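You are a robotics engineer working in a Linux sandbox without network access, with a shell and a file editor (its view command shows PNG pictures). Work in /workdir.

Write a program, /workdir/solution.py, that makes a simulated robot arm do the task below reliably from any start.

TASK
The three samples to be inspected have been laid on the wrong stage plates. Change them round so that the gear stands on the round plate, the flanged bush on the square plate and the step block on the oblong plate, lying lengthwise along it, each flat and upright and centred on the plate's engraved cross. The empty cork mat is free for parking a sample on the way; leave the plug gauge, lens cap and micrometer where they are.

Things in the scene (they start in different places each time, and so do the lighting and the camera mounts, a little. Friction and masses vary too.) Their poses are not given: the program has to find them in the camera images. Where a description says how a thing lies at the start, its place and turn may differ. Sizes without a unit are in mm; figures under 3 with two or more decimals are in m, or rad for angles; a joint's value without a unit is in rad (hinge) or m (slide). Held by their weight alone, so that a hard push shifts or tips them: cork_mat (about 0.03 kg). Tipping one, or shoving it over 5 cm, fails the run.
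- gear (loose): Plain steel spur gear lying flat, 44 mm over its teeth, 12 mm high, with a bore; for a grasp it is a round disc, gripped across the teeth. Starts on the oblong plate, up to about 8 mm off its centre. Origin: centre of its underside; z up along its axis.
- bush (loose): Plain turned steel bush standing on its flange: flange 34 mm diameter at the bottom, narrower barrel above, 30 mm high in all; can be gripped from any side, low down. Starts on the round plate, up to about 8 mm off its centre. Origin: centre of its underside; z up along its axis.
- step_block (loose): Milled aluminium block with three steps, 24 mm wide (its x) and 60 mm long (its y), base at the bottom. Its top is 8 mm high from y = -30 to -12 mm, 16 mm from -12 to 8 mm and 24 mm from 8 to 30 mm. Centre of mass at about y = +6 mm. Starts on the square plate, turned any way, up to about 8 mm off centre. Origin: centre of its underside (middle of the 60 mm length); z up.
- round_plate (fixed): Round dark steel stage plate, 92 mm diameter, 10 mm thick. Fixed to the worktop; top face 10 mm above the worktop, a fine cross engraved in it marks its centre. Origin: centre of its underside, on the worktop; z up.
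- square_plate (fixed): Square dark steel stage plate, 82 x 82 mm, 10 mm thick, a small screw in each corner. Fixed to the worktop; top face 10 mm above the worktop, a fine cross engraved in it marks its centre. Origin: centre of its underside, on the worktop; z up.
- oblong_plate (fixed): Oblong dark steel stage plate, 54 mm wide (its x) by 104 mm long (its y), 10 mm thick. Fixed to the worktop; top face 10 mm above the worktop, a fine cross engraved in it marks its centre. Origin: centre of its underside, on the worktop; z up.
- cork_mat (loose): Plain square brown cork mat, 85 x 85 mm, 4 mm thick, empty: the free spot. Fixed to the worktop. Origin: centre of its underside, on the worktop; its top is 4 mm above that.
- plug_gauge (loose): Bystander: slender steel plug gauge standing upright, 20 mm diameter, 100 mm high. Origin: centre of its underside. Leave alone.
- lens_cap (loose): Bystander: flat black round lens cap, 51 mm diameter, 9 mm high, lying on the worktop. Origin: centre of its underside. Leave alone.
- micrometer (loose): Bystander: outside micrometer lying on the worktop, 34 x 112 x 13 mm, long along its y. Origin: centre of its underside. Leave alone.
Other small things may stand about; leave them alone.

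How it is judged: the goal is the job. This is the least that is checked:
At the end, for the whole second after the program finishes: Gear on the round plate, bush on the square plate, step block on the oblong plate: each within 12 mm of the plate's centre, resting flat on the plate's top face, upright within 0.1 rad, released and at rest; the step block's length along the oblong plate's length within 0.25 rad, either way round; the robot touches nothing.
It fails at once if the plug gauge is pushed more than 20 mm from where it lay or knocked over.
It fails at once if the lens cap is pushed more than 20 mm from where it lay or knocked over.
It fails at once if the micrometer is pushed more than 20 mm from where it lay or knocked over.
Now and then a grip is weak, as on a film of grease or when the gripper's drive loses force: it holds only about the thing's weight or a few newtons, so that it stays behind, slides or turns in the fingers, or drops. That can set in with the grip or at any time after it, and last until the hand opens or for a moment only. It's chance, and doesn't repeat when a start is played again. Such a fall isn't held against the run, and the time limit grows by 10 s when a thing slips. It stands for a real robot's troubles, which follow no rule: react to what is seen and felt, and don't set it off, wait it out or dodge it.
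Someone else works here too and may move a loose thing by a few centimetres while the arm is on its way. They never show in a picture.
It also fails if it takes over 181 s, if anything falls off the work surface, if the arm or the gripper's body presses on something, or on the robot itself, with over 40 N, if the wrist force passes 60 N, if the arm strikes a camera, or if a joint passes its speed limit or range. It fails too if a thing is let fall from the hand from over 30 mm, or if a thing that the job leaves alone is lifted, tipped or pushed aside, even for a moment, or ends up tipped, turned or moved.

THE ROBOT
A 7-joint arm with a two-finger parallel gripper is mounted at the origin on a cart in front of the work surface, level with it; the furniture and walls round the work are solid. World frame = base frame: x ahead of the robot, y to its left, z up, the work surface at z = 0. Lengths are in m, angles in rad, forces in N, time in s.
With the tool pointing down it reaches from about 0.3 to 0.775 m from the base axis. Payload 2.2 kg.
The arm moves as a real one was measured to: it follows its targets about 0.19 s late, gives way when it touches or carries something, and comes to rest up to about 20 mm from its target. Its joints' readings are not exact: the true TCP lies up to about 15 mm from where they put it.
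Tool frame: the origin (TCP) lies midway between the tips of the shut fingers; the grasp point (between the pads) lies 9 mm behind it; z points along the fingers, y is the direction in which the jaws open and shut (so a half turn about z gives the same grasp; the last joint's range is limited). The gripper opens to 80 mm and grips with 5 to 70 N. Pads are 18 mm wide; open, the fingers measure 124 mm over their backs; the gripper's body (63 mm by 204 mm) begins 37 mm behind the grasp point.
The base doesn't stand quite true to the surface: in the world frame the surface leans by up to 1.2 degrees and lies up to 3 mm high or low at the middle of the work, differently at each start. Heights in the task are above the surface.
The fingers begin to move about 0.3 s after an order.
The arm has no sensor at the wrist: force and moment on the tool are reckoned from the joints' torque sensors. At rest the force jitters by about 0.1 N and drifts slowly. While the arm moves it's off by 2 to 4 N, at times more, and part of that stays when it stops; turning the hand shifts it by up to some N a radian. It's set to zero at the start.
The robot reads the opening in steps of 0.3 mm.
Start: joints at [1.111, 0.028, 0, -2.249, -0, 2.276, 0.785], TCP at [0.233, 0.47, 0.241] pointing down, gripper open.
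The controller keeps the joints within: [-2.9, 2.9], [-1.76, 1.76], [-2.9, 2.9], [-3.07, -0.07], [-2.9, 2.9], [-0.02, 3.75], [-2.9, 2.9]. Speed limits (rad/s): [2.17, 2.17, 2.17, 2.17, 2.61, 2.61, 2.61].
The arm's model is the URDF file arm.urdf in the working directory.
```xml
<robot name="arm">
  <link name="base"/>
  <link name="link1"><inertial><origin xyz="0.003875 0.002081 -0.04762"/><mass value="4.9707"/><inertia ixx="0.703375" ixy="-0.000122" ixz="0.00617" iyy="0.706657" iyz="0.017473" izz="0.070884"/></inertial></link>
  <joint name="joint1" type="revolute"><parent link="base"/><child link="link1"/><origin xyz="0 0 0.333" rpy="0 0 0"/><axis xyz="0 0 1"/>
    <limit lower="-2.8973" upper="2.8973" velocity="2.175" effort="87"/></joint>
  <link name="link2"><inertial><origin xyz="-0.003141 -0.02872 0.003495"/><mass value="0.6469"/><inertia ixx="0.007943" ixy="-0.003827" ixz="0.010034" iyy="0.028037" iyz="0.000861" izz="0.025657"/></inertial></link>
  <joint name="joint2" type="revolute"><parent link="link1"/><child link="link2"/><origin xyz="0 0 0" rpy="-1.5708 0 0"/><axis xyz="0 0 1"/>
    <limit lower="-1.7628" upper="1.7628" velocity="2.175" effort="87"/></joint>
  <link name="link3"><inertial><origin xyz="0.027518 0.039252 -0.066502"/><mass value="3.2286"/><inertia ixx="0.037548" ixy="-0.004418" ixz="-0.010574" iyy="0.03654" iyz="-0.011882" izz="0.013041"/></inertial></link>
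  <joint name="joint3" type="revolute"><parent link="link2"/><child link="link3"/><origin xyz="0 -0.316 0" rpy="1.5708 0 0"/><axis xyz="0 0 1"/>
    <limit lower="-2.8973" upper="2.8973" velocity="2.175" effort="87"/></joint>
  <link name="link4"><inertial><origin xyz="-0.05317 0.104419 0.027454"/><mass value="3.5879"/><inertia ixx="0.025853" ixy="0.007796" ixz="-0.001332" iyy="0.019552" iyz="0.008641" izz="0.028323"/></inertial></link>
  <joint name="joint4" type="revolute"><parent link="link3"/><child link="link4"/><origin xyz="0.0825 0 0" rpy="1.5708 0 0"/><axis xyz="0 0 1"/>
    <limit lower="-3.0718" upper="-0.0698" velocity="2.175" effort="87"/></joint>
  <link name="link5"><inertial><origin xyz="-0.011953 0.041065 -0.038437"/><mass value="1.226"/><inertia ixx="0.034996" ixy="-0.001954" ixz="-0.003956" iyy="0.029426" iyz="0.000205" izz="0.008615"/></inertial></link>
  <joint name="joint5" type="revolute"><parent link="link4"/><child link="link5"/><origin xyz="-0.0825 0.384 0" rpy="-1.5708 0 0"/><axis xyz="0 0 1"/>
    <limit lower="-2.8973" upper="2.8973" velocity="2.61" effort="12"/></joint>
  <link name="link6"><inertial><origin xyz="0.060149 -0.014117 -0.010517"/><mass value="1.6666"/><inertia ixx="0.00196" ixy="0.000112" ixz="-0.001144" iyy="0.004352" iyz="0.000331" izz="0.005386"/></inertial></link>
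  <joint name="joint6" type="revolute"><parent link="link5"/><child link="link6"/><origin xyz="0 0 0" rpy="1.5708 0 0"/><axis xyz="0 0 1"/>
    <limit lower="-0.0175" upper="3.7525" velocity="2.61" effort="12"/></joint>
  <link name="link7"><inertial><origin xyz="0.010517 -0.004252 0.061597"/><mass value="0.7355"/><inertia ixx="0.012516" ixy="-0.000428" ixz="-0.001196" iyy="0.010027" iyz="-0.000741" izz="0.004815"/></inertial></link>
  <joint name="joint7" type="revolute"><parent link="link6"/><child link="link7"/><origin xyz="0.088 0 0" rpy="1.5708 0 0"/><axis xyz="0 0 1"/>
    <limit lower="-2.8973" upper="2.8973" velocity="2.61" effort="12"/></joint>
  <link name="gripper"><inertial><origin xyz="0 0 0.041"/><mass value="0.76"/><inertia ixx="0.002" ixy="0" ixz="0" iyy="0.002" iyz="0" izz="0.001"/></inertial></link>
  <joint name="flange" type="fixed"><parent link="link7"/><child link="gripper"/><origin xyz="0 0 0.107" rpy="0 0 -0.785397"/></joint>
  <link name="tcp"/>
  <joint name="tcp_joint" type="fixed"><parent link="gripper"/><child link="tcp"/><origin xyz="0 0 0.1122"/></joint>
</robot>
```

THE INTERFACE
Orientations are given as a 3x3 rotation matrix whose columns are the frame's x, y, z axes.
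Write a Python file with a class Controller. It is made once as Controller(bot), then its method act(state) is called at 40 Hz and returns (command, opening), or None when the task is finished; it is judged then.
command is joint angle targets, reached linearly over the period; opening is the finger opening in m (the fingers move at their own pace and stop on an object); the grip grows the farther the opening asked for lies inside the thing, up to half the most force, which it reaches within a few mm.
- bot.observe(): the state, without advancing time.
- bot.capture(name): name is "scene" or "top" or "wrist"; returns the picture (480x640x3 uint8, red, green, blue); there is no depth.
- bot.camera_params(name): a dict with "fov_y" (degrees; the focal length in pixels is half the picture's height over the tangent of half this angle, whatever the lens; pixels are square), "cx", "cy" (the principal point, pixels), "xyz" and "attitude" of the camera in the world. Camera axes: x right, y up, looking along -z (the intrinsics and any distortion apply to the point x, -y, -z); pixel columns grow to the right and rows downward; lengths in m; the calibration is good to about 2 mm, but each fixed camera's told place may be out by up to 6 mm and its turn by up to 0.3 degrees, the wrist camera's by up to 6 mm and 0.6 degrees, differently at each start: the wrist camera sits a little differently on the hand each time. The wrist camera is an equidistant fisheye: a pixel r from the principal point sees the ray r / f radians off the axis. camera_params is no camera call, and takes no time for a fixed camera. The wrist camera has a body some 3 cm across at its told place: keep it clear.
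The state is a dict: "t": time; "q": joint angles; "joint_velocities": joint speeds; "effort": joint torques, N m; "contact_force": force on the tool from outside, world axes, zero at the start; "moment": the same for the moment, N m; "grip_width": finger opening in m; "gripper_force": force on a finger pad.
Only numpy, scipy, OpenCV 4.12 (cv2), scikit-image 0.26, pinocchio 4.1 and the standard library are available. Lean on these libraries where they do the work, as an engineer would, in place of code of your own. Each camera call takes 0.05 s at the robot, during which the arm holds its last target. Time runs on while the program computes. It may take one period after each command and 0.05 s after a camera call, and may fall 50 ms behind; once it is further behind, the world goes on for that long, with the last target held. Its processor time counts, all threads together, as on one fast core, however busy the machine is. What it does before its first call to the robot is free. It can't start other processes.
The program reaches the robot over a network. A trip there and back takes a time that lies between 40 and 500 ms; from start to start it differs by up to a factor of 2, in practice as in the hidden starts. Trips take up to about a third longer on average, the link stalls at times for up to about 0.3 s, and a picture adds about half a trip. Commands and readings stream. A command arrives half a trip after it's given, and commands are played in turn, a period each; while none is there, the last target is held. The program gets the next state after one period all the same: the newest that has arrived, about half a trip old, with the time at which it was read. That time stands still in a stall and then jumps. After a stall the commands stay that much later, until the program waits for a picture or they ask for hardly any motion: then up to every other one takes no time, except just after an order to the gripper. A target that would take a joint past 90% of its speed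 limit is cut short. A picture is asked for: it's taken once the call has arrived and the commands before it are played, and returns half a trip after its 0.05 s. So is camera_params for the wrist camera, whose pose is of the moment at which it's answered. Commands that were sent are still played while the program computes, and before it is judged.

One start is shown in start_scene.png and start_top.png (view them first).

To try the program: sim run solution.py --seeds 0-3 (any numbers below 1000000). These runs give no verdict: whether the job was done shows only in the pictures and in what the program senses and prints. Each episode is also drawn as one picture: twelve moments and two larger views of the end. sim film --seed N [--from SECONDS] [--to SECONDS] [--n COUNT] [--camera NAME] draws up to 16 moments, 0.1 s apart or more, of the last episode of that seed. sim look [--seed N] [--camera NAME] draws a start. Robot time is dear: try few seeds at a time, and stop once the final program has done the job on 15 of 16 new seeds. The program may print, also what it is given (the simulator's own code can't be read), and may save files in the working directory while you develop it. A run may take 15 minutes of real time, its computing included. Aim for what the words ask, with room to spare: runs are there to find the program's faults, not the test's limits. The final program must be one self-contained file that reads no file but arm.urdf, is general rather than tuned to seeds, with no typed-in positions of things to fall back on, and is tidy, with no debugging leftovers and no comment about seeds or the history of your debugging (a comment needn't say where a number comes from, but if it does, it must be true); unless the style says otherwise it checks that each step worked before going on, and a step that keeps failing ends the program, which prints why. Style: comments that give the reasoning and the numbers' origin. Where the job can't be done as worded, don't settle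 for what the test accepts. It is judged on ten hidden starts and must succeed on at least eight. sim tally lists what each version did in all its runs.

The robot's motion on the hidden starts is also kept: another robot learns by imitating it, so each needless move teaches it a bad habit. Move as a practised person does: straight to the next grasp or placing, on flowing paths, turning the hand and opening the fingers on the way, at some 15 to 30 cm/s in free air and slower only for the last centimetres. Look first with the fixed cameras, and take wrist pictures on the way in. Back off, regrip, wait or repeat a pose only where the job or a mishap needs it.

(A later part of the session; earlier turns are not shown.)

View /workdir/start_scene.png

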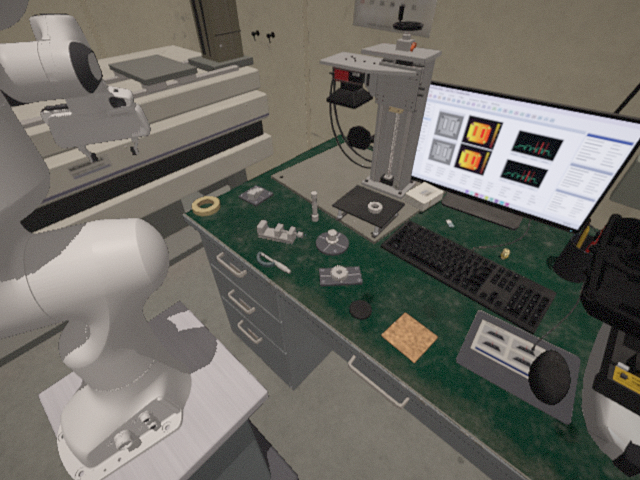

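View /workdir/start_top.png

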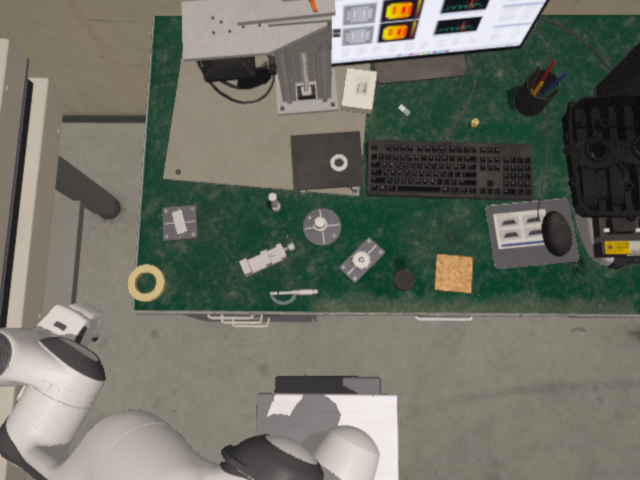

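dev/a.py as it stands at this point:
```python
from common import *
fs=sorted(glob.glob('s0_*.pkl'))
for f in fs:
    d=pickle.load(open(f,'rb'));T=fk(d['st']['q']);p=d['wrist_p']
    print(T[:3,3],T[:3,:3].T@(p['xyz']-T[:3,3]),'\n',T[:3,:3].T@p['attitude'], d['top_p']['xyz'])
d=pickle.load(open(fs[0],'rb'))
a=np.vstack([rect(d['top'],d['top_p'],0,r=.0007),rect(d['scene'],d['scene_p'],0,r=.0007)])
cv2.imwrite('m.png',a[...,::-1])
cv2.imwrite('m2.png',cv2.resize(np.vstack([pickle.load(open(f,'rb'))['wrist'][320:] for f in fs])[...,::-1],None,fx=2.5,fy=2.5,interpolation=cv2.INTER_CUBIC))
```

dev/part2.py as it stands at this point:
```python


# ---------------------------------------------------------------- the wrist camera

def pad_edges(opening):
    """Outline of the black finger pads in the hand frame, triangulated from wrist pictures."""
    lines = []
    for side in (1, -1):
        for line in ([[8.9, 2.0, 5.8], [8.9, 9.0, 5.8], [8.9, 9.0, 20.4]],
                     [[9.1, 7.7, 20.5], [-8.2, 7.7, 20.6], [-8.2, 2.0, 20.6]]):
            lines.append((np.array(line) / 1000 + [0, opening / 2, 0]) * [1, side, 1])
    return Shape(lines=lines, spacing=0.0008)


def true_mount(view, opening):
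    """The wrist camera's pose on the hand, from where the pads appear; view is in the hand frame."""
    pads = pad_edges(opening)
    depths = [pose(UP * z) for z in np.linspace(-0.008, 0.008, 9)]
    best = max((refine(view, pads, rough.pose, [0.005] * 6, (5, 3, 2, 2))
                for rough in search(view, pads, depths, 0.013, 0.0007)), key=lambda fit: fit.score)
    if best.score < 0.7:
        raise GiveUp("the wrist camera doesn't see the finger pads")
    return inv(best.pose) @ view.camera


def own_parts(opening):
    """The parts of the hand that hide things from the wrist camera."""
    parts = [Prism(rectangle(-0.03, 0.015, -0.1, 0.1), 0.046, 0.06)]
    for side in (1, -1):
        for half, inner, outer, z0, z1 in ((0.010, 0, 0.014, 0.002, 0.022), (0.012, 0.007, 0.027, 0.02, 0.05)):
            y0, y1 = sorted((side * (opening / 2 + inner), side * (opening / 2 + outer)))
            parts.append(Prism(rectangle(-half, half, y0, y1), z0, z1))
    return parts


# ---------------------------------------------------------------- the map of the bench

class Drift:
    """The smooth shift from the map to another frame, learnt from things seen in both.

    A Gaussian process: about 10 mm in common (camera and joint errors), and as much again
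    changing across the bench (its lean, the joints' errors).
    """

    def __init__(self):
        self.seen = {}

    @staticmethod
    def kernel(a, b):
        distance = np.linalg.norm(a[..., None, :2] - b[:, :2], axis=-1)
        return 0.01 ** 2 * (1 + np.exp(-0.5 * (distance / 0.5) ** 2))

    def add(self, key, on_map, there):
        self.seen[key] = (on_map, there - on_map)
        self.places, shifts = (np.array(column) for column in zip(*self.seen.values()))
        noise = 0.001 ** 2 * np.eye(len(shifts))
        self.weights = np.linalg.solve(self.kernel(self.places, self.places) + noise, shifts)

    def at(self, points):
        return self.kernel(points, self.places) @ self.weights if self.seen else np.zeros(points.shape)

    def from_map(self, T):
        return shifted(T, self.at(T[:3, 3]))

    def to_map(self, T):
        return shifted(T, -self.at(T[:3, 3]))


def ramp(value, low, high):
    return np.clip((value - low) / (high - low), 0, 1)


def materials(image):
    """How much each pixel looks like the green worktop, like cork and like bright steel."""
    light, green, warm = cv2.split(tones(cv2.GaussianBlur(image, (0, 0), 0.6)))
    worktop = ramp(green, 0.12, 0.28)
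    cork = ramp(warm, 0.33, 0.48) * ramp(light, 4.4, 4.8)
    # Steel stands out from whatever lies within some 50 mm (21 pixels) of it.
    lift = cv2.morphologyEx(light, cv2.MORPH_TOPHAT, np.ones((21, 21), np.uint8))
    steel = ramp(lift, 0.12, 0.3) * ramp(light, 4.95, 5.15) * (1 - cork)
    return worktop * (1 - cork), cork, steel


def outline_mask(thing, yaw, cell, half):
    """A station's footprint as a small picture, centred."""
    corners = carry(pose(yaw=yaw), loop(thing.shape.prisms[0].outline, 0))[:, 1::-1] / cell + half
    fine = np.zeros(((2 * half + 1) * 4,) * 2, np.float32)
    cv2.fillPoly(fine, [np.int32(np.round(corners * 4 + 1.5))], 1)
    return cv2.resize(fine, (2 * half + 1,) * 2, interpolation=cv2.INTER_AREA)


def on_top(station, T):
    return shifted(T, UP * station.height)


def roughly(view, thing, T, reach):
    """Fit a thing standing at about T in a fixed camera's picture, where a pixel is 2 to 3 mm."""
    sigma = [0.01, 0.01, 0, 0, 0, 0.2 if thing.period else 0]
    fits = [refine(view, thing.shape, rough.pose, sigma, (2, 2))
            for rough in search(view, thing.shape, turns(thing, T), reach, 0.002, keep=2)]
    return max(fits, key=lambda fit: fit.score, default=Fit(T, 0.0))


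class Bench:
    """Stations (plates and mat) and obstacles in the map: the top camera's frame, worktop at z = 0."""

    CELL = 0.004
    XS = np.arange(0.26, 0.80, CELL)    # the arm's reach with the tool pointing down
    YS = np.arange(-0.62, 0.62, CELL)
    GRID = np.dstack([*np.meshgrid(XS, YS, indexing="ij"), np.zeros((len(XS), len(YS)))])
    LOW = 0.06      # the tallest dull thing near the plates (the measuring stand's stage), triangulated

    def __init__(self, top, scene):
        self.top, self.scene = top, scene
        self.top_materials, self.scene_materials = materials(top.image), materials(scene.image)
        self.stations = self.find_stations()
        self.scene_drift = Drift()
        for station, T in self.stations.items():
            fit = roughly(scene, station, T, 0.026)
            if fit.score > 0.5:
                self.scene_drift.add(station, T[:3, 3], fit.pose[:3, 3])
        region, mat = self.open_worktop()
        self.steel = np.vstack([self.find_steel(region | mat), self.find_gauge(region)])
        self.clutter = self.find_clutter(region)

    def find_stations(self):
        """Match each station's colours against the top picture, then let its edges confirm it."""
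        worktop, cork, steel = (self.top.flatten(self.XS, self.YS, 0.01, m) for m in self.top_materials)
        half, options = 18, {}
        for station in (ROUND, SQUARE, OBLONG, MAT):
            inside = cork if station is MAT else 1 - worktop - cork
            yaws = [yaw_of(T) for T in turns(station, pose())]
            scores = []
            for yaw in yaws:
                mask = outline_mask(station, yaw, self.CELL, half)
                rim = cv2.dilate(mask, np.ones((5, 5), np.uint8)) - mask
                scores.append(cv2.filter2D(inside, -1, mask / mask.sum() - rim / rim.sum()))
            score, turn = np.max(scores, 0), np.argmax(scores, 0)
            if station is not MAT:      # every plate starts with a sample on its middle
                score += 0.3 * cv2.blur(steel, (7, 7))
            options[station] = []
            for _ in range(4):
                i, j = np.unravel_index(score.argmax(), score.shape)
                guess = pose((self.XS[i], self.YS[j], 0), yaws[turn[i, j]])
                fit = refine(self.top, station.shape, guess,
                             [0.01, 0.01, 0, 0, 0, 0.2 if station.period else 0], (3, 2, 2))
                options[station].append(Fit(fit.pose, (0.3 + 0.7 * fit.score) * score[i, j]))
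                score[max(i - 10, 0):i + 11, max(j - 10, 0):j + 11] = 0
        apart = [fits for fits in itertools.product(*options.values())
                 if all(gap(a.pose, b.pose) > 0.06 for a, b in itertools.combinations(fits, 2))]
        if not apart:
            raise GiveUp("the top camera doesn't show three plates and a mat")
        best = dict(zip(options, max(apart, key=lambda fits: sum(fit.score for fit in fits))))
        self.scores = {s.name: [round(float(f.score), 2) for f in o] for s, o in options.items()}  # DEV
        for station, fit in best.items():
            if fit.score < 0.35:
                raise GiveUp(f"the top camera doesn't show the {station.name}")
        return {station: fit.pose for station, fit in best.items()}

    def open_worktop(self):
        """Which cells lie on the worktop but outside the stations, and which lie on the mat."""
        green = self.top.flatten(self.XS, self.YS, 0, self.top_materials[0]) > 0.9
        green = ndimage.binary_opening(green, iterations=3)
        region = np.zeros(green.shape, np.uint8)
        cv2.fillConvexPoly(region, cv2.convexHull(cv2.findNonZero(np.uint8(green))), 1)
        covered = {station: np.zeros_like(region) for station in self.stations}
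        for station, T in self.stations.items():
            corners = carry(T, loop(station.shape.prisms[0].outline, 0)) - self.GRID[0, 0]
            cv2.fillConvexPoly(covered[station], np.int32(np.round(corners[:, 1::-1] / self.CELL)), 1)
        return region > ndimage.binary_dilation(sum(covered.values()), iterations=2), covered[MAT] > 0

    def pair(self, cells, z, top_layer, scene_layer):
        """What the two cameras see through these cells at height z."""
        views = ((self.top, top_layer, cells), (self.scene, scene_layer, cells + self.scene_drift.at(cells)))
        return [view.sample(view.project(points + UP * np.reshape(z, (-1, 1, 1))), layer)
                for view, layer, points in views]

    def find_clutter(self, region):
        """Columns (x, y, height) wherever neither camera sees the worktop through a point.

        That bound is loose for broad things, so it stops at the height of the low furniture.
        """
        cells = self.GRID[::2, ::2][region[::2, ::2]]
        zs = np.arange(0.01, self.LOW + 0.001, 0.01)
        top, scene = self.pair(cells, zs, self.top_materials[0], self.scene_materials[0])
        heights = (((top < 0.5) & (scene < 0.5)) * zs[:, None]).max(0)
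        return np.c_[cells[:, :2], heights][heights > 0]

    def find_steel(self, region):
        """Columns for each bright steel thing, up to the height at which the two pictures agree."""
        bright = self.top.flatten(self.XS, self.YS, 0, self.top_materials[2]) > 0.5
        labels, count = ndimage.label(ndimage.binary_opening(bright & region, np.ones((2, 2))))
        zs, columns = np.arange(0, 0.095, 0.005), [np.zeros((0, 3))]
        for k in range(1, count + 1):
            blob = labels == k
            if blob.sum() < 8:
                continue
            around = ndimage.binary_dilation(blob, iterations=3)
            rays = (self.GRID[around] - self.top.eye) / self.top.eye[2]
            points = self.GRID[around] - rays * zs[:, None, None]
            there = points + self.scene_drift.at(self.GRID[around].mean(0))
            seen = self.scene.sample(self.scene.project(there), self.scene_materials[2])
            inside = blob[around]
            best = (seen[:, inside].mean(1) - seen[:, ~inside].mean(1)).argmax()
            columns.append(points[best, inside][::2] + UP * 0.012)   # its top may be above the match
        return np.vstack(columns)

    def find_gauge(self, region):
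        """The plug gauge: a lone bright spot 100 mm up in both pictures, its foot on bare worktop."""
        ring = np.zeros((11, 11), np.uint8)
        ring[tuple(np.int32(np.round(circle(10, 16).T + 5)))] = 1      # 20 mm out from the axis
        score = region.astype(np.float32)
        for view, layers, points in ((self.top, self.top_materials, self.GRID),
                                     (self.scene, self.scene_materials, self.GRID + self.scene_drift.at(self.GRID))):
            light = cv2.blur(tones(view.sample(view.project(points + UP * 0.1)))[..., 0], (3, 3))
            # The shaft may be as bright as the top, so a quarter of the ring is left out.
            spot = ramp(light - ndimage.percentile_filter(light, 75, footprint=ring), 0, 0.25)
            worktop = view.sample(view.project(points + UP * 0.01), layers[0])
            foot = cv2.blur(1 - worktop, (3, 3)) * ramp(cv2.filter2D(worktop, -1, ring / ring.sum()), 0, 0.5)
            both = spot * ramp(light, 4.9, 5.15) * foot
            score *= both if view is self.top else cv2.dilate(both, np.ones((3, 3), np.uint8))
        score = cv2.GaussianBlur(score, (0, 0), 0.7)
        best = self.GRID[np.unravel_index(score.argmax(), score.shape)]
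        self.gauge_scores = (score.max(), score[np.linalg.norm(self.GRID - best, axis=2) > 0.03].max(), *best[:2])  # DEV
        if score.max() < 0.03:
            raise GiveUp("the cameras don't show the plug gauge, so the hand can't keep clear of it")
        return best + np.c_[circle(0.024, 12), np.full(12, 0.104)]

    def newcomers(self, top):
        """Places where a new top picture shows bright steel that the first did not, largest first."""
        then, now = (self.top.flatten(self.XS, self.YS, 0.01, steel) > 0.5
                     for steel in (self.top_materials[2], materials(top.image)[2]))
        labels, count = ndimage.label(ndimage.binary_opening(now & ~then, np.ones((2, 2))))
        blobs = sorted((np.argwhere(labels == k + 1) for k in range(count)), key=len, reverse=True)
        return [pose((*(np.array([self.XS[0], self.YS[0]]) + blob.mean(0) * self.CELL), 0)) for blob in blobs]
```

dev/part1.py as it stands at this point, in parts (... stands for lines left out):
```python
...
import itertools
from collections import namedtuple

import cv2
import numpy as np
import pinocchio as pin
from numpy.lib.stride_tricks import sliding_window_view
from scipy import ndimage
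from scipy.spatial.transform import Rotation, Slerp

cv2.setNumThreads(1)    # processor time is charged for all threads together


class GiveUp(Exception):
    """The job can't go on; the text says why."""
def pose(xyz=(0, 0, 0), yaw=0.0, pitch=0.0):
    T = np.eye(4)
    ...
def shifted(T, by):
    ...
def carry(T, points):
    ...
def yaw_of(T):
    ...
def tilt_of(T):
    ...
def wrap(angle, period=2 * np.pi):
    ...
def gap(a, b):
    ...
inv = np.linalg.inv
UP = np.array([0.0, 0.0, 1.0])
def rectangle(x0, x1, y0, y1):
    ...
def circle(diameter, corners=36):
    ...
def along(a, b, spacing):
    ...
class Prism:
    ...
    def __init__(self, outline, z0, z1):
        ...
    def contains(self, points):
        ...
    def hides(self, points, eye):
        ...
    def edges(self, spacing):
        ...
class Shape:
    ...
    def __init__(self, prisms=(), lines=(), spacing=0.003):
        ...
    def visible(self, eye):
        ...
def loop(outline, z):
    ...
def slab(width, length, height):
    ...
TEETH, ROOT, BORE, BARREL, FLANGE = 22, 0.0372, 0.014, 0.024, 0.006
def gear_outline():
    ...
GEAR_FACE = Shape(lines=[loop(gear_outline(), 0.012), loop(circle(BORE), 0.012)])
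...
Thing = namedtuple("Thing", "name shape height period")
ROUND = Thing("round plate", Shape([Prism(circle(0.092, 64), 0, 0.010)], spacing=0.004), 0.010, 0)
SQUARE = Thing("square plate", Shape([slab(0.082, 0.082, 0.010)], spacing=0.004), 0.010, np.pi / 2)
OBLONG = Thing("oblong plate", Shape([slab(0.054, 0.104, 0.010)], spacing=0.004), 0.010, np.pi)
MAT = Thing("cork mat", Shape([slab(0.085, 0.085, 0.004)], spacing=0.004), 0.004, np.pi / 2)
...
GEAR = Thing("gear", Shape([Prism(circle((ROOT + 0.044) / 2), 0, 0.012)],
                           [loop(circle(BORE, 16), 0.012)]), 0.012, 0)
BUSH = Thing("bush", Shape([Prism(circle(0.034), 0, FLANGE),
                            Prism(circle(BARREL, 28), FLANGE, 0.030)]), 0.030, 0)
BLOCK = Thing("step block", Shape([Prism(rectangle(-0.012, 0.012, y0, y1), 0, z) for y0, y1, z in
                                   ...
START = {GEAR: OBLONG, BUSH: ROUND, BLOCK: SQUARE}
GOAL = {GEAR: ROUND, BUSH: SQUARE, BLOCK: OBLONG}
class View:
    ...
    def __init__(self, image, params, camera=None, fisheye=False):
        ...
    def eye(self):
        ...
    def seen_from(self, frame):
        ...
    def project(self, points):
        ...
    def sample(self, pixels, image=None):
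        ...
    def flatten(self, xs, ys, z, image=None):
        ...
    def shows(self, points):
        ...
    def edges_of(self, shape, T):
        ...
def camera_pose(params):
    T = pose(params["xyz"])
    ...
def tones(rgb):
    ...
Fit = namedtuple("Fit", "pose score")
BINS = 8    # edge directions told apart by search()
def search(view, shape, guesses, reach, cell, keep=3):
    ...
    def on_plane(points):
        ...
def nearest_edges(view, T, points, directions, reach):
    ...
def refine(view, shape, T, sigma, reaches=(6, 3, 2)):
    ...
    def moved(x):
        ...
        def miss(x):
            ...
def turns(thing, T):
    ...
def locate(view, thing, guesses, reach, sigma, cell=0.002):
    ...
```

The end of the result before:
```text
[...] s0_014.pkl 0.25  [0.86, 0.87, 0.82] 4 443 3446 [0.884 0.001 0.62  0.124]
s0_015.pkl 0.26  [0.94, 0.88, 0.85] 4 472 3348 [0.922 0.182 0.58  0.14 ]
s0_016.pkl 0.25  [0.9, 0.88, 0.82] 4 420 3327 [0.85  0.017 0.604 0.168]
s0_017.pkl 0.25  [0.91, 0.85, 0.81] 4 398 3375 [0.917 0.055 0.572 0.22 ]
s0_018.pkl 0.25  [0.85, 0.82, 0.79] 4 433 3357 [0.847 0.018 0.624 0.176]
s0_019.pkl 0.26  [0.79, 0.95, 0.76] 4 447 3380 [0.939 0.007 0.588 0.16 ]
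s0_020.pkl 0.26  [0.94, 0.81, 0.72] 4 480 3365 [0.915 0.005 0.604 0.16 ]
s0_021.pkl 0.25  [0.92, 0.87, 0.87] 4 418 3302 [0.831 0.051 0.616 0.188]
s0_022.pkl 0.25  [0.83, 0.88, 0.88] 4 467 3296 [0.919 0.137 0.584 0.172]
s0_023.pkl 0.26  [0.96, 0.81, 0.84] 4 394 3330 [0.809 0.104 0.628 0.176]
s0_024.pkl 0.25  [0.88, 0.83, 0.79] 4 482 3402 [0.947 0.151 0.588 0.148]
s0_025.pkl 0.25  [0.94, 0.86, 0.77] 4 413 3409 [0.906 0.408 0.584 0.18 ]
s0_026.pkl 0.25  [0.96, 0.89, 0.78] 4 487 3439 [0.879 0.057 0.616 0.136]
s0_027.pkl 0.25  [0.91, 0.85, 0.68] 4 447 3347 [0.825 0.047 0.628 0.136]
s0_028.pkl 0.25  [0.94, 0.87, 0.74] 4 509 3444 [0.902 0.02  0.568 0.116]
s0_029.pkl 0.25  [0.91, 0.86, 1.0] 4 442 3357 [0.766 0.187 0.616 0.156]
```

```bash
cd /workdir/dev; cat > part3.py <<'E'


# ---------------------------------------------------------------- the arm

TICK = 0.025
TURN_LENGTH = 0.18      # a radian of turn counts as this much travel: 1.6 rad/s at full speed
METRIC = np.array([1, 1, 1, TURN_LENGTH])


def arc_lengths(path, metric=1):
    return np.r_[0, np.cumsum(np.linalg.norm(np.diff(path, axis=0) * metric, axis=1))]


def resample(path, where, at):
    return np.stack([np.interp(at, where, column) for column in path.T], 1)


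def flowing(corners, yaws, radius, turn_from=0.0, turn_until=0.0):
    """Rows (x, y, z, yaw) through the corners, rounded off.

    The hand turns smoothly from turn_from after the start to turn_until before the end.
    """
    corners = np.array(corners)
    where = arc_lengths(corners) + 1e-9 * np.arange(len(corners))
    length = where[-1]
    at = np.linspace(0, length, 201)
    # Mirroring through the ends keeps them in place while the rest is smoothed.
    points = np.pad(resample(corners, where, at), ((200, 200), (0, 0)), "reflect", reflect_type="odd")
    points = ndimage.gaussian_filter1d(points, min(200 * radius / length, 45), axis=0)[200:-200]
    share = ramp(at, min(turn_from, 0.4 * length), max(length - turn_until, 0.6 * length))
    return np.c_[points, yaws[0] + (yaws[1] - yaws[0]) * share ** 2 * (3 - 2 * share)]


def timed(path, speed, landing=None, acceleration=0.9):
    """One row of the path for each tick, from rest to rest; landing caps the speed near the end."""
    where = arc_lengths(path, METRIC)
    if where[-1] < 1e-4:
        return path[-1:]
    s = np.linspace(0, where[-1], 200)
    points = resample(path, where, s) * METRIC
    bend = np.linalg.norm(np.gradient(np.gradient(points, s, axis=0), s, axis=0), axis=1)
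    squared = np.minimum(speed ** 2, acceleration / (bend + 1e-6))
    if landing:
        last = s > s[-1] - 0.006
        squared[last] = np.minimum(squared[last], landing ** 2)
    squared[[0, -1]] = 0
    gain = 2 * acceleration * s
    squared = np.minimum.accumulate(squared - gain) + gain
    squared = np.minimum.accumulate((squared + gain)[::-1])[::-1] - gain
    v = np.sqrt(np.maximum(squared, 0))
    t = np.r_[0, np.cumsum(2 * s[1] / (v[1:] + v[:-1]))]
    steps = np.diff(np.interp(np.arange(0, t[-1] + TICK, TICK), t, s))
    window = np.hanning(9)[1:-1]    # eases the changes of acceleration
    return resample(path, where, np.cumsum(np.convolve(steps, window / window.sum())))


class Arm:
    """Turns hand paths into joint targets that the soft arm follows closely.

    The arm behaves as joint springs plus a Cartesian spring at the flange, with damping,
    dry friction and a steady pull.  The figures were fitted to logged free motion.  Each
    target is set ahead of the wanted angles by just the stretch that those torques need.
    """

    JOINT_SPRING = np.array([40, 30, 50, 25, 35, 25, 10.0])
    JOINT_DAMPER = np.array([5.2, 6.5, 5.95, 5.5, 2.8, 2.3, 1.1])
    FLANGE_SPRING = np.repeat([385, 14.8], 3)
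    FLANGE_DAMPER = np.repeat([33.5, 1.9], 3)
    FRICTION = np.array([0.96, 0.73, 0.80, 0.60, 0.83, 0.68, 0.53])
    FRICTION_PER_LOAD = 0.0145
    PULL = np.array([-0.32, 0.38, 0.335, -0.65, -0.04, -0.35, -0.04])
    SAG = 3.55      # N, downward at the flange
    ROTOR = 0.045   # kg m^2
    MOVED = [0, 1, 3, 5, 6]     # with the hand upright, joints 3 and 5 can stay at zero

    def __init__(self, state):
        self.model = pin.buildModelFromUrdf("arm.urdf")
        self.data = self.model.createData()
        self.tcp, self.flange = (self.model.getFrameId(name) for name in ("tcp", "gripper"))
        self.q = np.array(state["q"])
        self.q[[2, 4]] = 0
        T = self.hand(self.q)
        self.at = np.r_[T[:3, 3], yaw_of(T)]    # where the hand is meant to be
        self.target = np.array(state["q"])
        self.opening = 0.08
        self.load = 0.0     # kg

    def hand(self, q):
        pin.framesForwardKinematics(self.model, self.data, np.asarray(q))
        return self.data.oMf[self.tcp].homogeneous * [1, -1, -1, 1]

    def jacobian(self, q, frame):
        return pin.computeFrameJacobian(self.model, self.data, q, frame, pin.LOCAL_WORLD_ALIGNED)

    def solve(self, row, q):
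        """Joint angles for the upright hand at (x, y, z, yaw), starting from q close by."""
        q, want = q.copy(), pose(row[:3], row[3])
        for _ in range(6):
            T = self.hand(q)
            error = np.r_[row[:3] - T[:3, 3], pin.log3(want[:3, :3] @ T[:3, :3].T)]
            if abs(error).max() < 2e-6:
                break
            J = self.jacobian(q, self.tcp)[:, self.MOVED]
            q[self.MOVED] += np.linalg.solve(J.T @ J, J.T @ error)
        return q

    def aim(self, q, velocity, acceleration, sliding):
        J = self.jacobian(q, self.flange)
        weight = pin.computeGeneralizedGravity(self.model, self.data, q).copy()
        torque = (pin.rnea(self.model, self.data, q, velocity, acceleration) - weight
                  + self.ROTOR * acceleration + self.PULL + J[2] * (self.SAG + 9.81 * self.load)
                  + self.JOINT_DAMPER * velocity + J.T @ (self.FLANGE_DAMPER * (J @ velocity))
                  + (self.FRICTION + self.FRICTION_PER_LOAD * abs(weight)) * sliding)
        self.q = q
        self.target = q + np.linalg.solve(np.diag(self.JOINT_SPRING) + J.T * self.FLANGE_SPRING @ J, torque)

    def rest(self):
        self.aim(self.q, *np.zeros((3, 7)))

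    def follow(self, rows):
        """Set the target for one row after another, yielding how many are left."""
        qs = [self.q]
        for row in rows:
            qs.append(self.solve(row, qs[-1]))
        qs = np.array(qs + qs[-1:] * 2)
        velocity = np.gradient(qs, TICK, axis=0)
        acceleration = ndimage.uniform_filter1d(np.gradient(velocity, TICK, axis=0), 3, axis=0)
        sliding = ndimage.uniform_filter1d(np.tanh(velocity / 0.003), 3, axis=0)
        for k in range(1, len(qs)):
            self.at = rows[min(k, len(rows)) - 1]
            self.aim(qs[k], velocity[k], acceleration[k], sliding[k])
            yield len(qs) - 1 - k
        self.rest()

    def outline(self, q):
        """Generous prisms round the links and the gripper, for what they hide from a camera."""
        parts = [(self.hand(q), Prism(rectangle(-0.04, 0.09, -0.11, 0.11), 0, 0.13))]
        joints = [self.data.oMi[k].translation.copy() for k in (2, 3, 4, 5, 7)]
        joints.append(self.data.oMf[self.flange].translation.copy())
        for a, b in zip(joints[:-1], joints[1:]):
            T = pose(a)
            T[:3, :3] = pin.Quaternion.FromTwoVectors(UP, b - a).matrix()
            parts.append((T, Prism(circle(0.17, 8), -0.07, np.linalg.norm(b - a) + 0.02)))
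        return parts


# ---------------------------------------------------------------- grasps and clearance

# width: between the pads.  opening: on the way in.  spot: the TCP in the sample's frame.
# turn: the hand's yaw against the sample's (None: any).  cost: reluctance, in radians of turning.
Grasp = namedtuple("Grasp", "width opening spot turn cost")
GRASPS = {
    GEAR: [Grasp(0.044, 0.066, (0, 0, 0.002), None, 0)],
    # The barrel just above the flange gives the pads their whole length to hold on to.
    BUSH: [Grasp(BARREL, 0.052, (0, 0, FLANGE + 0.004), None, 0)],
    # Across, by the centre of mass, and high enough for the gripper's body to clear Bench.LOW.
    # End to end only the 8 mm step is held, so that is for when the gauge leaves no other way.
    BLOCK: [Grasp(0.024, 0.050, (0, 0.008, 0.010), np.pi / 2, 0),
            Grasp(0.060, 0.080, (0, 0, 0.0015), 0, 5)],
}
MASS = {GEAR: 0.107, BUSH: 0.128, BLOCK: 0.064}     # volume times the density of steel or aluminium
RADIUS = {GEAR: 0.022, BUSH: 0.017, BLOCK: 0.033}


def hand_boxes(opening, sample=None, grasp=None):
    """Rows (x from, x to, |y| from, |y| to, underside) in the hand frame, open at the top."""
    boxes = [(-0.010, 0.010, opening / 2, opening / 2 + 0.014, 0),          # finger tips
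             (-0.012, 0.012, opening / 2, opening / 2 + 0.022, 0.018),      # fingers' backs
             (-0.032, 0.032, -1, 0.102, 0.046),                             # body
             (0, 0.092, -1, 0.028, 0.072)]                                  # camera
    if sample:
        long = 0.038 if grasp.turn else 0.012 if sample is BLOCK else RADIUS[sample]
        boxes.append((-long, long, -1, max(grasp.width / 2, 0.017), -grasp.spot[2]))
    return np.float32(boxes)


def clearance(rows, boxes, columns):
    """Distance from the hand at each (x, y, z, yaw) to the nearest column; negative inside one."""
    low, high = rows[:, :3].min(0) - [0.16, 0.16, 0.06], rows[:, :3].max(0) + [0.16, 0.16, 1]
    columns = columns[((columns > low) & (columns < high)).all(1)]
    dx, dy, dz = np.float32(columns[None] - rows[:, None, :3]).transpose(2, 0, 1)
    c, s = np.float32(np.cos(rows[:, 3:])), np.float32(np.sin(rows[:, 3:]))
    x, y = c * dx + s * dy, abs(c * dy - s * dx)
    nearest = np.full(len(rows), 0.1)
    for x0, x1, y0, y1, z0 in boxes:
        out = np.stack([np.maximum(x0 - x, x - x1), np.maximum(y0 - y, y - y1), z0 - dz])
        distance = np.sqrt((np.maximum(out, 0) ** 2).sum(0)) + np.minimum(out.max(0), 0)
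        nearest = np.minimum(nearest, distance.min(1, initial=0.1))
    return nearest


def yaw_choices(point, anchor, step):
    """The yaws anchor + k * step that leave the last joint 0.2 rad inside its range."""
    middle = np.arctan2(point[1], point[0]) + np.pi / 4     # the yaw with that joint at zero
    return anchor + step * np.arange(np.ceil((middle - 2.7 - anchor) / step), (middle + 2.7 - anchor) / step)


# ---------------------------------------------------------------- the job

Plan = namedtuple("Plan", "cost grasp pick place")      # pick and place: (x, y, z, yaw) on the map

SPEED, DESCENT, LANDING = 0.29, 0.16, 0.04
HOVER = 0.048       # wrist pictures are taken this far above a grasp or a placing
CRUISE = Bench.LOW + 0.012      # the lowest that fingers or load pass over the bench
SQUEEZE = 0.008     # asked for inside the sample: the full grip, and room to feel it go
PRESS = 0.002       # a sample is taken this far past touch-down
FINGER_DELAY = 0.27
SURE = 0.55         # the share of a thing's edges that must show in a wrist picture
CENTRED, ALIGNED = 0.005, 0.08      # further off than this, a sample is set down again
TRIES, TIME_LIMIT = 7, 170


class Controller:
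    def __init__(self, bot):
        self.bot = bot
        self.state = bot.observe()
        self.arm = Arm(self.state)
        self.drift = Drift()    # from the map to the frame of the joint readings
        self.where = {}         # each sample's pose on the map
        self.done = set()
        self.steps = self.job()

    def act(self, state):
        self.state = state
        try:
            next(self.steps)
        except StopIteration:
            return None
        except GiveUp as reason:
            self.say(f"giving up: {reason}")
            return None
        return self.arm.target, self.arm.opening

    def say(self, text):
        print(f"{self.state['t']:5.1f} s  {text}")

    def job(self):
        self.survey()
        tries = dict.fromkeys(GOAL, 0)
        while len(self.done) < len(GOAL) or not self.all_in_place():
            sample, station = self.next_move()
            tries[sample] += 1
            if tries[sample] > TRIES:
                raise GiveUp(f"the {sample.name} isn't in place after {TRIES} tries")
            if self.state["t"] > TIME_LIMIT:
                raise GiveUp("out of time")
            yield from self.transfer(sample, station)
        self.say("all three samples are in place")

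    # ------------------------------------------------------------ looking

    def fixed_view(self, name):
        view = View(self.bot.capture(name), self.bot.camera_params(name))
        self.state = self.bot.observe()
        return view

    def wrist_view(self):
        """A wrist picture in the frame of the joint readings, and the hand's pose in it."""
        image = self.bot.capture("wrist")
        self.state = self.bot.observe()
        hand = self.arm.hand(self.state["q"])
        view = View(image, self.lens, hand @ self.mount, fisheye=True)
        view.blockers = [(hand, part) for part in own_parts(self.state["grip_width"])]
        return view, hand

    def survey(self):
        """Map the bench and calibrate the wrist camera before anything moves."""
        self.bench = Bench(self.fixed_view("top"), self.fixed_view("scene"))
        for sample, plate in START.items():
            start = on_top(plate, pose(self.bench.stations[plate][:3, 3]))
            self.where[sample] = roughly(self.bench.top, sample, start, 0.016).pose
        self.lens = self.bot.camera_params("wrist")
        self.mount = inv(self.arm.hand(self.bot.observe()["q"])) @ camera_pose(self.lens)
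        view, hand = self.wrist_view()
        view.blockers = []
        self.mount = true_mount(view.seen_from(hand), 0.08)

    def see_station(self, view, station):
        """A station's pose from a wrist picture, or None; the map learns from it."""
        expected = self.drift.from_map(self.bench.stations[station])
        known = station in self.drift.seen
        reach = 0.05 if station is MAT else 0.008 if known else 0.035
        guesses = [expected @ pose(yaw=turn) for turn in ((0, -0.08, 0.08) if station.period else (0,))]
        if station is MAT:      # it is loose, and may have been moved
            guesses = turns(MAT, expected)
        elif not self.drift.seen:
            guesses = [shifted(T, UP * z) for z in (0, -0.012, 0.012) for T in guesses]
        fit = locate(view, station, guesses, reach,
                     [0.02, 0.02, 0.002 if known else 0.015, 0.015, 0.015, 0.2 if station.period else 0])
        if fit.score < SURE:
            return None
        T = pose(fit.pose[:3, 3], yaw_of(fit.pose))
        if station is MAT:
            self.bench.stations[MAT] = self.drift.to_map(T)
        else:
            self.drift.add(station, self.bench.stations[station][:3, 3], T[:3, 3])
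        return T

    def support(self, T):
        """The height on the map of whatever lies under the middle of a sample."""
        for station, S in self.bench.stations.items():
            if station.shape.prisms[0].contains(carry(inv(S), np.r_[T[:2, 3], S[2, 3] + 0.001])[None])[0]:
                return S[2, 3] + station.height
        return 0.0

    def see_sample(self, view, sample, reach):
        """Look for a sample within reach of where it should be; update the map if it shows."""
        spin = 0 if sample is BUSH else 0.2
        shape = GEAR_FACE if sample is GEAR else sample.shape
        expected = self.drift.from_map(pose(self.where[sample][:3, 3], yaw_of(self.where[sample])))
        free = locate(view, sample, turns(sample, expected), reach, [0.02, 0.02, 0.006, 0, 0, spin])
        # What it stands on gives its height better than its size in the picture does.
        on_map = self.drift.to_map(free.pose)
        sight = carry(free.pose, UP * shape.level) - view.eye
        seated = shifted(free.pose, sight * (self.support(on_map) - on_map[2, 3]) / sight[2])
        fit = refine(view, shape, seated, [0.01, 0.01, 0.0005, 0, 0, spin], (3, 2, 2))
        if fit.score < 0.7:     # it may be leaning on the edge of something
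            leaning = [free.pose @ pose(yaw=a) @ pose(pitch=tilt) @ pose(yaw=-a)
                       for tilt in (0.18, 0.36) for a in np.arange(8) * np.pi / 4]
            other = locate(view, sample, leaning, 0.012, [0.01, 0.01, 0.005, 0.2, 0.2, spin], cell=0.0015)
            if other.score > fit.score + 0.1:
                fit = other
        T = self.drift.to_map(fit.pose)
        if fit.score < SURE or any(gap(T, S) < 0.02 for other, S in self.where.items() if other is not sample):
            return False
        self.where[sample] = T
        return True

    def see_held(self, view, sample, expected):
        """The held sample's pose in the hand; between flat pads it can only slide and pitch."""
        sigma = [0.01, 0.001, 0.003, 0.01, 0.1, 0.2 if sample is GEAR else 0.02]
        fit = locate(view, sample, [expected], 0.006, sigma, cell=0.0015)
        if fit.score < 0.7:
            pivot = pose(UP * 0.006)
            slipped = [shifted(pivot @ pose(pitch=pitch) @ inv(pivot) @ expected, UP * z)
                       for z in (0, -0.006, -0.012) for pitch in np.arange(-6, 7) * 0.17]
            fit = max(fit, locate(view, sample, slipped, 0.02, sigma, cell=0.0015), key=lambda fit: fit.score)
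        return fit

    def misfit(self, sample, T, plate):
        """How far a sample is from its plate's centre, and how far it is turned or tilted."""
        turn = abs(wrap(yaw_of(T) - yaw_of(plate), np.pi)) if sample is BLOCK else 0.0
        return gap(T, plate), max(turn, tilt_of(T))

    def all_in_place(self):
        """Check the samples that were set down earlier with the fixed cameras.

        Those that neither camera can vouch for are left for the wrist camera to visit.
        """
        unsure = self.done - {self.last_seen}
        for name in ("top", "scene"):
            seer = self.bench.top if name == "top" else self.bench.scene
            seer.blockers = self.arm.outline(self.state["q"])
            in_sight = [sample for sample in unsure if seer.shows(
                carry(self.where[sample], loop(circle(0.06, 8), 0.015))).all()]
            if not in_sight:
                continue
            view = self.fixed_view(name)
            view.blockers = seer.blockers
            for sample in in_sight:
                plate = self.bench.stations[GOAL[sample]]
                if name == "scene":
                    plate = roughly(view, GOAL[sample], self.bench.scene_drift.from_map(plate), 0.006).pose
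                fit = roughly(view, sample, on_top(GOAL[sample], plate), 0.03)
                off, turn = self.misfit(sample, fit.pose, plate)
                self.say(f"{name} camera: {sample.name} {off * 1000:.1f} mm off centre")
                # These cameras are coarse, so they are allowed half as much again.
                if fit.score > SURE and off < 1.5 * CENTRED and turn < 1.5 * ALIGNED:
                    unsure.remove(sample)
        self.done -= unsure
        return not unsure

    # ------------------------------------------------------------ planning

    def obstacles(self, where, without, floor=np.inf):
        """Columns of what mustn't be touched: steel things, other samples, stations above floor."""
        columns = [self.bench.steel]
        for sample, T in where.items():
            if sample is not without:
                columns.append(carry(T, sample.shape.points[::4]))
        for station, T in self.bench.stations.items():
            if T[2, 3] + station.height > floor + 0.003:
                columns.append(carry(T, station.shape.points[::2]))
        return np.vstack(columns)

    def stance_cost(self, rows, boxes, columns):
        """What each hand pose costs, in radians of turning: crowding, and nearness to joint 7's limit."""
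        crowding = 4 * (np.maximum(0.015 - clearance(rows, boxes, columns), 0) / 0.012) ** 2
        clutter = 1.5 * ramp(-clearance(rows, boxes, self.bench.clutter), -0.012, 0.002)
        last_joint = abs(rows[:, 3] - np.arctan2(rows[:, 1], rows[:, 0]) - np.pi / 4)
        return crowding + clutter + 0.5 * np.maximum(last_joint - 1.7, 0)

    def spot_on(self, station):
        """Where a sample's underside goes: the centre, or on the mat a little away from steel."""
        T = on_top(station, self.bench.stations[station])
        if station is MAT:
            away = T[:2, 3] - self.bench.steel[:, :2]
            distance = np.linalg.norm(away, axis=1)
            k = distance.argmin()
            T[:2, 3] += away[k] / distance[k] * np.clip(0.05 - distance[k], 0, 0.01)
        return T

    def plan(self, sample, station, where, yaw):
        """The cheapest grasp and pair of hand yaws for one move, for a hand now at this yaw."""
        source, goal = where[sample], self.spot_on(station)
        plans = []
        for grasp in GRASPS[sample]:
            if plans and plans[0].cost < grasp.cost:
                break
            pick = carry(source, np.array(grasp.spot, float))
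            place = goal[:3, 3] + UP * grasp.spot[2]
            ends = []
            for point, T, free in ((pick, source, grasp.turn is None),
                                   (place, goal, grasp.turn is None or station is MAT)):
                yaws = yaw_choices(point, *((yaw, 0.17) if free else (yaw_of(T) + grasp.turn, np.pi)))
                rows = np.c_[np.tile(point, (len(yaws), 1)), yaws]
                boxes = hand_boxes(grasp.opening, *((sample, grasp) if T is goal else ()))
                ends.append((rows, self.stance_cost(rows, boxes, self.obstacles(where, sample, T[2, 3]))))
            (picks, pick_cost), (places, place_cost) = ends
            cost = ((pick_cost + abs(picks[:, 3] - yaw))[:, None] + place_cost
                    + 1.1 * abs(picks[:, 3:] - places[:, 3]))      # rather turn with the hand empty
            i, j = np.unravel_index(cost.argmin(), cost.shape)
            plans.append(Plan(cost[i, j] + grasp.cost, grasp, picks[i], places[j]))
        return min(plans, key=lambda plan: plan.cost)

    def open_moves(self, where, done):
        """The samples whose plates are free go there; if there is none, one is parked."""
        def free(station, sample):
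            return all(gap(T, self.bench.stations[station]) > 0.012 + RADIUS[other] + RADIUS[sample]
                       for other, T in where.items() if other is not sample)

        left = [sample for sample in GOAL if sample not in done]
        return ([(sample, GOAL[sample]) for sample in left if free(GOAL[sample], sample)]
                or [(sample, MAT) for sample in left
                    if free(MAT, sample) and gap(where[sample], self.bench.stations[MAT]) > 0.03])

    def next_move(self):
        """The first move of the cheapest way to finish."""
        def cost_after(move, where, done, at, depth):
            sample, station = move
            plan = self.plan(sample, station, where, at[3])
            way = np.linalg.norm(plan.pick[:2] - at[:2]) + np.linalg.norm(plan.place[:2] - plan.pick[:2])
            yaw = plan.place[3] - (plan.grasp.turn or 0)
            where = {**where, sample: pose(self.spot_on(station)[:3, 3], yaw)}
            done = done if station is MAT else done | {sample}
            rest = self.open_moves(where, done) if depth else []
            return plan.cost + way / TURN_LENGTH + min(
                (cost_after(m, where, done, plan.place, depth - 1) for m in rest), default=0)

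        moves = self.open_moves(self.where, self.done)
        if not moves:
            raise GiveUp("neither a plate nor the mat is free")
        near = [move for move in moves if np.linalg.norm(self.where[move[0]][:2, 3] - self.arm.at[:2]) < 0.06]
        if len(near or moves) == 1:     # finish with what is under the hand before going elsewhere
            return (near or moves)[0]
        return min(moves, key=lambda move: cost_after(move, self.where, self.done, self.arm.at, 3))

    def reading(self, row):
        """A hand pose on the map, in the frame of the joint readings."""
        return row + np.r_[self.drift.at(row[:3]), 0]

    def route(self, end, boxes, without):
        """An arch from here to end (joint readings' frame), bowed or raised only if it has to be."""
        start = self.arm.at
        reach = np.linalg.norm(end[:2] - start[:2])
        side = np.r_[start[1] - end[1], end[0] - start[0], 0] / (reach + 1e-9)
        columns = self.obstacles(self.where, without)
        margin = 0.025 if self.drift.seen else 0.04     # before the first look the hand's place is vague
        floor = max(self.drift.at(start[:3])[2], self.drift.at(end[:3])[2]) - boxes[:, 4].min()
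        share = np.linspace(0, 1, 9)[:, None]
        arch = np.sin(np.pi * share)
        best = None
        for bow, rise in sorted(itertools.product((0, -0.03, 0.03, -0.06, 0.06, -0.1, 0.1), (0, 0.025, 0.06)),
                                key=lambda option: abs(option[0]) + 1.5 * option[1]):
            height = floor + CRUISE + rise if reach > 0.05 else min(start[2], end[2]) + rise
            a, b = np.r_[start[:2], max(start[2], height)], np.r_[end[:2], max(end[2], height)]
            middle = a + (b - a) * share + arch * (bow * side + UP * min(0.012, 0.08 * reach))
            path = flowing([start[:3], *middle, end[:3]], (start[3], end[3]), 0.022,
                           turn_from=min(a[2] - start[2], 0.035))
            rows = path[::5].copy()
            rows[:, :3] -= self.drift.at(rows[:, :3])
            room, gone = clearance(rows, boxes, columns), arc_lengths(rows[:, :3])
            # Near its ends a path can't have more room than the ends themselves.
            wanted = np.minimum(margin, np.minimum(room[0] - 0.002 + 0.1 * gone,
                                                   room[-1] - 0.002 + 0.1 * (gone[-1] - gone)))
            lack = (wanted - room).max()
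            if best is None or lack < best[0] - 0.002:
                best = lack, path
            if lack <= 0:
                return path
        return best[1]

    # ------------------------------------------------------------ moving

    def wait(self, seconds):
        for _ in range(round(seconds / TICK)):
            yield

    def travel(self, end, opening, sample):
        """Go to end with the hand empty, setting the fingers once they are clear."""
        low = self.arm.at[2]
        rows = timed(self.route(end, hand_boxes(max(opening, self.arm.opening)), sample), SPEED)
        for left in self.arm.follow(rows):
            if self.arm.at[2] > low + 0.02 or left < len(rows) / 2:
                self.arm.opening = opening
            yield

    def descent(self, end, via, landing=None):
        """Line up over end at least via above it, then go straight down."""
        start = self.arm.at
        corners = [start[:3], end[:3] + UP * min(via, start[2] - end[2]), end[:3]]
        return timed(flowing(corners, (start[3], end[3]), 0.008, turn_until=via / 2), DESCENT, landing)

    def holding(self, width):
        return self.state["grip_width"] > width - SQUEEZE / 2

    def let_go(self, grasp):
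        self.arm.opening, self.arm.load = grasp.opening, 0.0
        yield from self.wait(FINGER_DELAY)
        self.arm.rest()
        yield from self.wait(0.05)

    def take(self, sample, grasp, end):
        """Go down and close; return the width held, or None if the grasp is no good."""
        for left in self.arm.follow(self.descent(end, 0.03)):
            if left * TICK < FINGER_DELAY + 0.12:   # the fingers start as the hand comes to rest
                self.arm.opening = grasp.width - SQUEEZE
            yield
        for _ in self.wait(2.0):
            width, force = self.state["grip_width"], self.state["gripper_force"]
            if not self.holding(grasp.width):
                break
            if force > 12 and width < grasp.width + 0.003:
                break
            yield
        high = self.arm.hand(self.state["q"])[2, 3] - end[2]
        if abs(width - grasp.width) < 0.003 and force > 1 and high < 0.004:
            return width
        self.say(f"bad grasp of the {sample.name}: {width * 1000:.1f} mm wide, "
                 f"{force:.0f} N, hand {high * 1000:.1f} mm high")
        yield from self.let_go(grasp)

    def bring(self, sample, grasp, width, end):
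        """Carry the sample to end; return False, having stopped, if it is lost on the way."""
        self.arm.load = MASS[sample]
        rows = timed(self.route(end, hand_boxes(width, sample, grasp), sample), SPEED)
        for k, _ in enumerate(self.arm.follow(rows)):
            yield
            if not self.holding(width):
                self.note_loss(sample)
                self.arm.load, self.arm.opening = 0.0, grasp.opening
                slowing = k + np.cumsum(np.linspace(1, 0, 12)[1:])
                yield from self.arm.follow(resample(rows, np.arange(len(rows)), slowing))
                return False
        return True

    def note_loss(self, sample):
        """Unless it was never lifted, a lost sample lies about where the hand was at the time."""
        hand = self.drift.to_map(self.arm.hand(self.state["q"]))
        if gap(hand, self.where[sample]) > 0.025:
            self.where[sample] = pose((*hand[:2, 3], self.support(hand)), yaw_of(self.where[sample]))
        self.say(f"the {sample.name} slipped out of the fingers")

    def hunt(self, sample):
        """Find a missing sample: from higher up, then with the top camera and the arm drawn back."""
        def look_from_above(T):
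            self.where[sample] = pose((*T[:2, 3], self.support(T)))
            yaws = yaw_choices(T[:3, 3], self.arm.at[3], 0.17)
            end = np.r_[T[:2, 3], 0.14, yaws[abs(yaws - self.arm.at[3]).argmin()]]
            end[:2] -= 0.02 * np.array([np.cos(end[3]), np.sin(end[3])])
            yield from self.travel(self.reading(end), 0.08, sample)
            return self.see_sample(self.wrist_view()[0], sample, 0.11)

        self.say(f"looking for the {sample.name}")
        if (yield from look_from_above(self.where[sample])):
            return
        yield from self.travel(self.home, 0.08, sample)
        places = [T for T in self.bench.newcomers(self.fixed_view("top"))[:8]
                  if self.bench.reachable(T) and all(gap(T, S) > 0.03 for other, S in self.where.items()
                                                     if other is not sample)]
        for T in places[:2] + [self.bench.stations[START[sample]]]:
            if (yield from look_from_above(T)):
                return
        raise GiveUp(f"the {sample.name} isn't standing anywhere in sight")

    def transfer(self, sample, station):
        """One try at moving a sample; whatever happens, the map says afterwards where it is."""
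        plan = self.plan(sample, station, self.where, self.arm.at[3])
        height = HOVER if self.drift.seen else HOVER + 0.017    # the readings may be 15 mm out
        yield from self.travel(self.reading(plan.pick) + [0, 0, height, 0], plan.grasp.opening, sample)
        view, _ = self.wrist_view()
        for under, T in self.bench.stations.items():
            if gap(T, self.where[sample]) < 0.07:
                self.see_station(view, under)
        if not self.drift.seen:
            raise GiveUp(f"the wrist camera doesn't show the {START[sample].name}")
        if not self.see_sample(view, sample, 0.05):
            yield from self.hunt(sample)
            return
        off, turn = self.misfit(sample, self.where[sample], self.bench.stations[GOAL[sample]])
        if off < CENTRED and turn < ALIGNED:
            self.say(f"wrist camera: {sample.name} {off * 1000:.1f} mm off centre")
            self.done.add(sample)
            self.last_seen = sample
            return
        plan = self.plan(sample, station, self.where, self.arm.at[3])
        grasp, pick = plan.grasp, self.reading(plan.pick)
        if abs(pick[3] - self.arm.at[3]) > 0.4 or grasp.opening != self.arm.opening:
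            yield from self.travel(pick + [0, 0, HOVER, 0], grasp.opening, sample)

        width = yield from self.take(sample, grasp, pick)
        if width is None:
            return
        held = inv(self.arm.hand(self.state["q"])) @ self.drift.from_map(self.where[sample])
        held[1, 3] = 0      # the jaws have centred it
        if (yield from self.bring(sample, grasp, width, self.reading(plan.place) + [0, 0, HOVER, 0])):
            yield from self.set_down(sample, station, grasp, width, held)

    def set_down(self, sample, station, grasp, width, expected):
        """Look at the sample in the hand and at the station, then set the one on the other."""
        view, hand = self.wrist_view()
        if not self.holding(width):
            self.note_loss(sample)
            yield from self.let_go(grasp)
            return
        fit = self.see_held(view.seen_from(hand), sample, expected)
        held = fit.pose if fit.score > SURE else expected
        trusted = fit.score > SURE and tilt_of(held) < ALIGNED
        view.blockers += [(hand @ held, prism) for prism in sample.shape.prisms]
        seen = self.see_station(view, station)
        trusted &= seen is not None

        goal = self.drift.from_map(self.spot_on(station))
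        yaw = self.arm.at[3]
        if sample is BLOCK and station is not MAT:
            yaw += wrap(yaw_of(goal if seen is None else seen) - yaw_of(held) - yaw, np.pi)
        offset = carry(pose(yaw=yaw) @ held, sample.shape.points)
        centre = carry(pose(yaw=yaw), held[:3, 3])
        touch = np.r_[goal[:2, 3] - centre[:2], goal[2, 3] - min(offset[:, 2].min(), 0), yaw]
        yield from self.arm.follow(self.descent(touch - [0, 0, PRESS, 0], 0.02, LANDING))
        # The readings are late: once they show the last millimetres, the sample is down.
        for _ in self.wait(1.2):
            high = self.arm.hand(self.state["q"])[2, 3] - touch[2]
            if high < 0.003:
                break
            yield
        trusted &= high < 0.003 and self.holding(width)
        self.where[sample] = self.drift.to_map(pose(goal[:3, 3], yaw + yaw_of(held)))
        yield from self.let_go(grasp)
        self.say(f"{sample.name} set down on the {station.name}")
        # The last sample, and any that went down in doubt, get a look from above first.
        if station is not MAT and trusted and self.holding(width) and len(self.done) < len(GOAL) - 1:
            self.done.add(sample)
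E
python - <<'E'
s=open('part3.py').read()
s=s.replace("        self.done = set()\n","        self.done = set()\n        self.last_seen = None   # the sample that the wrist camera last found in place\n        self.home = self.arm.at\n")
open('part3.py','w').write(s)
s=open('part2.py').read()
a=s.index("    def newcomers")
s=s[:a]+'''    def newcomers(self, top):
        """Places where a new top picture shows bright steel that the first did not, largest first."""
        then, now = (self.top.flatten(self.XS, self.YS, 0.01, steel) > 0.5
                     for steel in (self.top_materials[2], materials(top.image)[2]))
        fresh = now & ~then & self.worktop & (np.linalg.norm(self.GRID, axis=2) < 0.72)
        labels, count = ndimage.label(ndimage.binary_opening(fresh, np.ones((2, 2))))
        blobs = sorted((self.GRID[labels == k + 1] for k in range(count)), key=len, reverse=True)
        return [pose(blob.mean(0)) for blob in blobs]
'''
s=s.replace("        covered = {station","        self.worktop = region > 0\n        covered = {station")
open('part2.py','w').write(s)
s=open('part3.py').read()
s=s.replace('''[:8]
                  if self.bench.reachable(T) and all(gap(T, S) > 0.03 for other, S in self.where.items()
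                                                     if other is not sample)]''','''
                  if all(gap(T, S) > 0.03 for other, S in self.where.items() if other is not sample)]''')
open('part3.py','w').write(s)
E
cat part1.py part2.py part3.py | grep -v '# DEV' | grep -v 'Rotation, Slerp' > ../solution.py
cat > harness.py <<'E'
import pickle,time,os
exec(open('/workdir/solution.py').read())
Base=Controller
_loc=locate;FITS=[]
def locate(view,thing,guesses,*a,**k):
    f=_loc(view,thing,guesses,*a,**k);FITS.append((thing.name,f.pose,float(f.score),view.camera,len(guesses)));return f
class Spy:
    def __init__(s,b):s.b=b;s.pics=[]
    def observe(s):return s.b.observe()
    def camera_params(s,n):return s.b.camera_params(n)
    def capture(s,n):
        im=s.b.capture(n);s.pics.append(dict(n=n,im=im,st=s.b.observe(),nfit=len(FITS)));return im
class Controller(Base):
    def __init__(s,bot):
        s.log=[];Base.__init__(s,Spy(bot))
    def hook(s,st,r):return r
    def act(s,st):
        t=time.process_time()
        try:r=Base.act(s,st)
        except Exception:
            import traceback;print(traceback.format_exc());r=None
        if r is not None:r=s.hook(st,r)
        s.log.append(dict(st,ref=s.arm.at.copy(),cmd=s.arm.target.copy(),w=s.arm.opening,cpu=time.process_time()-t,npic=len(s.bot.pics)))
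        if r is None:
            k=time.time_ns();print('DUMP',k)
            pickle.dump(dict(log=s.log,pics=s.bot.pics,fits=FITS,lens=s.lens,mount=s.mount,steel=s.bench.steel,drift=[(k.name,*v) for k,v in s.drift.seen.items()],top=s.bench.top.params,scene=s.bench.scene.params),open(f'/workdir/dev/r_{k}.pkl','wb'))
        return r
E
cat > run.sh <<'E'
#!/bin/bash
cd /workdir; sim run ${2:-dev/harness.py} --seeds $1 > dev/out.txt 2>&1; python - <<'P'
import re,os
t=open('/workdir/dev/out.txt').read()
for blk in re.split(r'(?m)^(?=seed \d+: )',t):
    m=re.match(r'seed (\d+)',blk);k=re.search(r'DUMP (\d+)',blk)
    if m and k:os.rename(f'/workdir/dev/r_{k[1]}.pkl',f'/workdir/dev/run{m[1]}.pkl')
print(re.sub(r'.*DUMP.*\n','',t).replace("(forces smoothed over 0.04 s; joint_speed as a share of its limit)",""))
P
E
chmod +x run.sh; ./run.sh 1
```

```text
seed 1: ran (34.37 s, 0.33 s of it while the program computed)
  peaks : {'wrist_N': 4.39, 'joint_speed': 0.23}
  printed:
      7.1 s  bad grasp of the bush: 28.7 mm wide, 34 N, hand 0.0 mm high
     11.3 s  bad grasp of the bush: 28.7 mm wide, 34 N, hand 0.1 mm high
     15.5 s  bad grasp of the bush: 28.7 mm wide, 34 N, hand 0.1 mm high
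     19.8 s  bad grasp of the bush: 28.7 mm wide, 34 N, hand 0.1 mm high
     24.0 s  bad grasp of the bush: 28.7 mm wide, 34 N, hand 0.1 mm high
     28.2 s  bad grasp of the bush: 28.1 mm wide, 9 N, hand 2.5 mm high
     32.4 s  bad grasp of the bush: 28.4 mm wide, 34 N, hand 0.3 mm high
     32.8 s  giving up: the bush isn't in place after 7 tries
seed 1 drawn, picture: /workdir/pics/film_37_1.png
1 run
```

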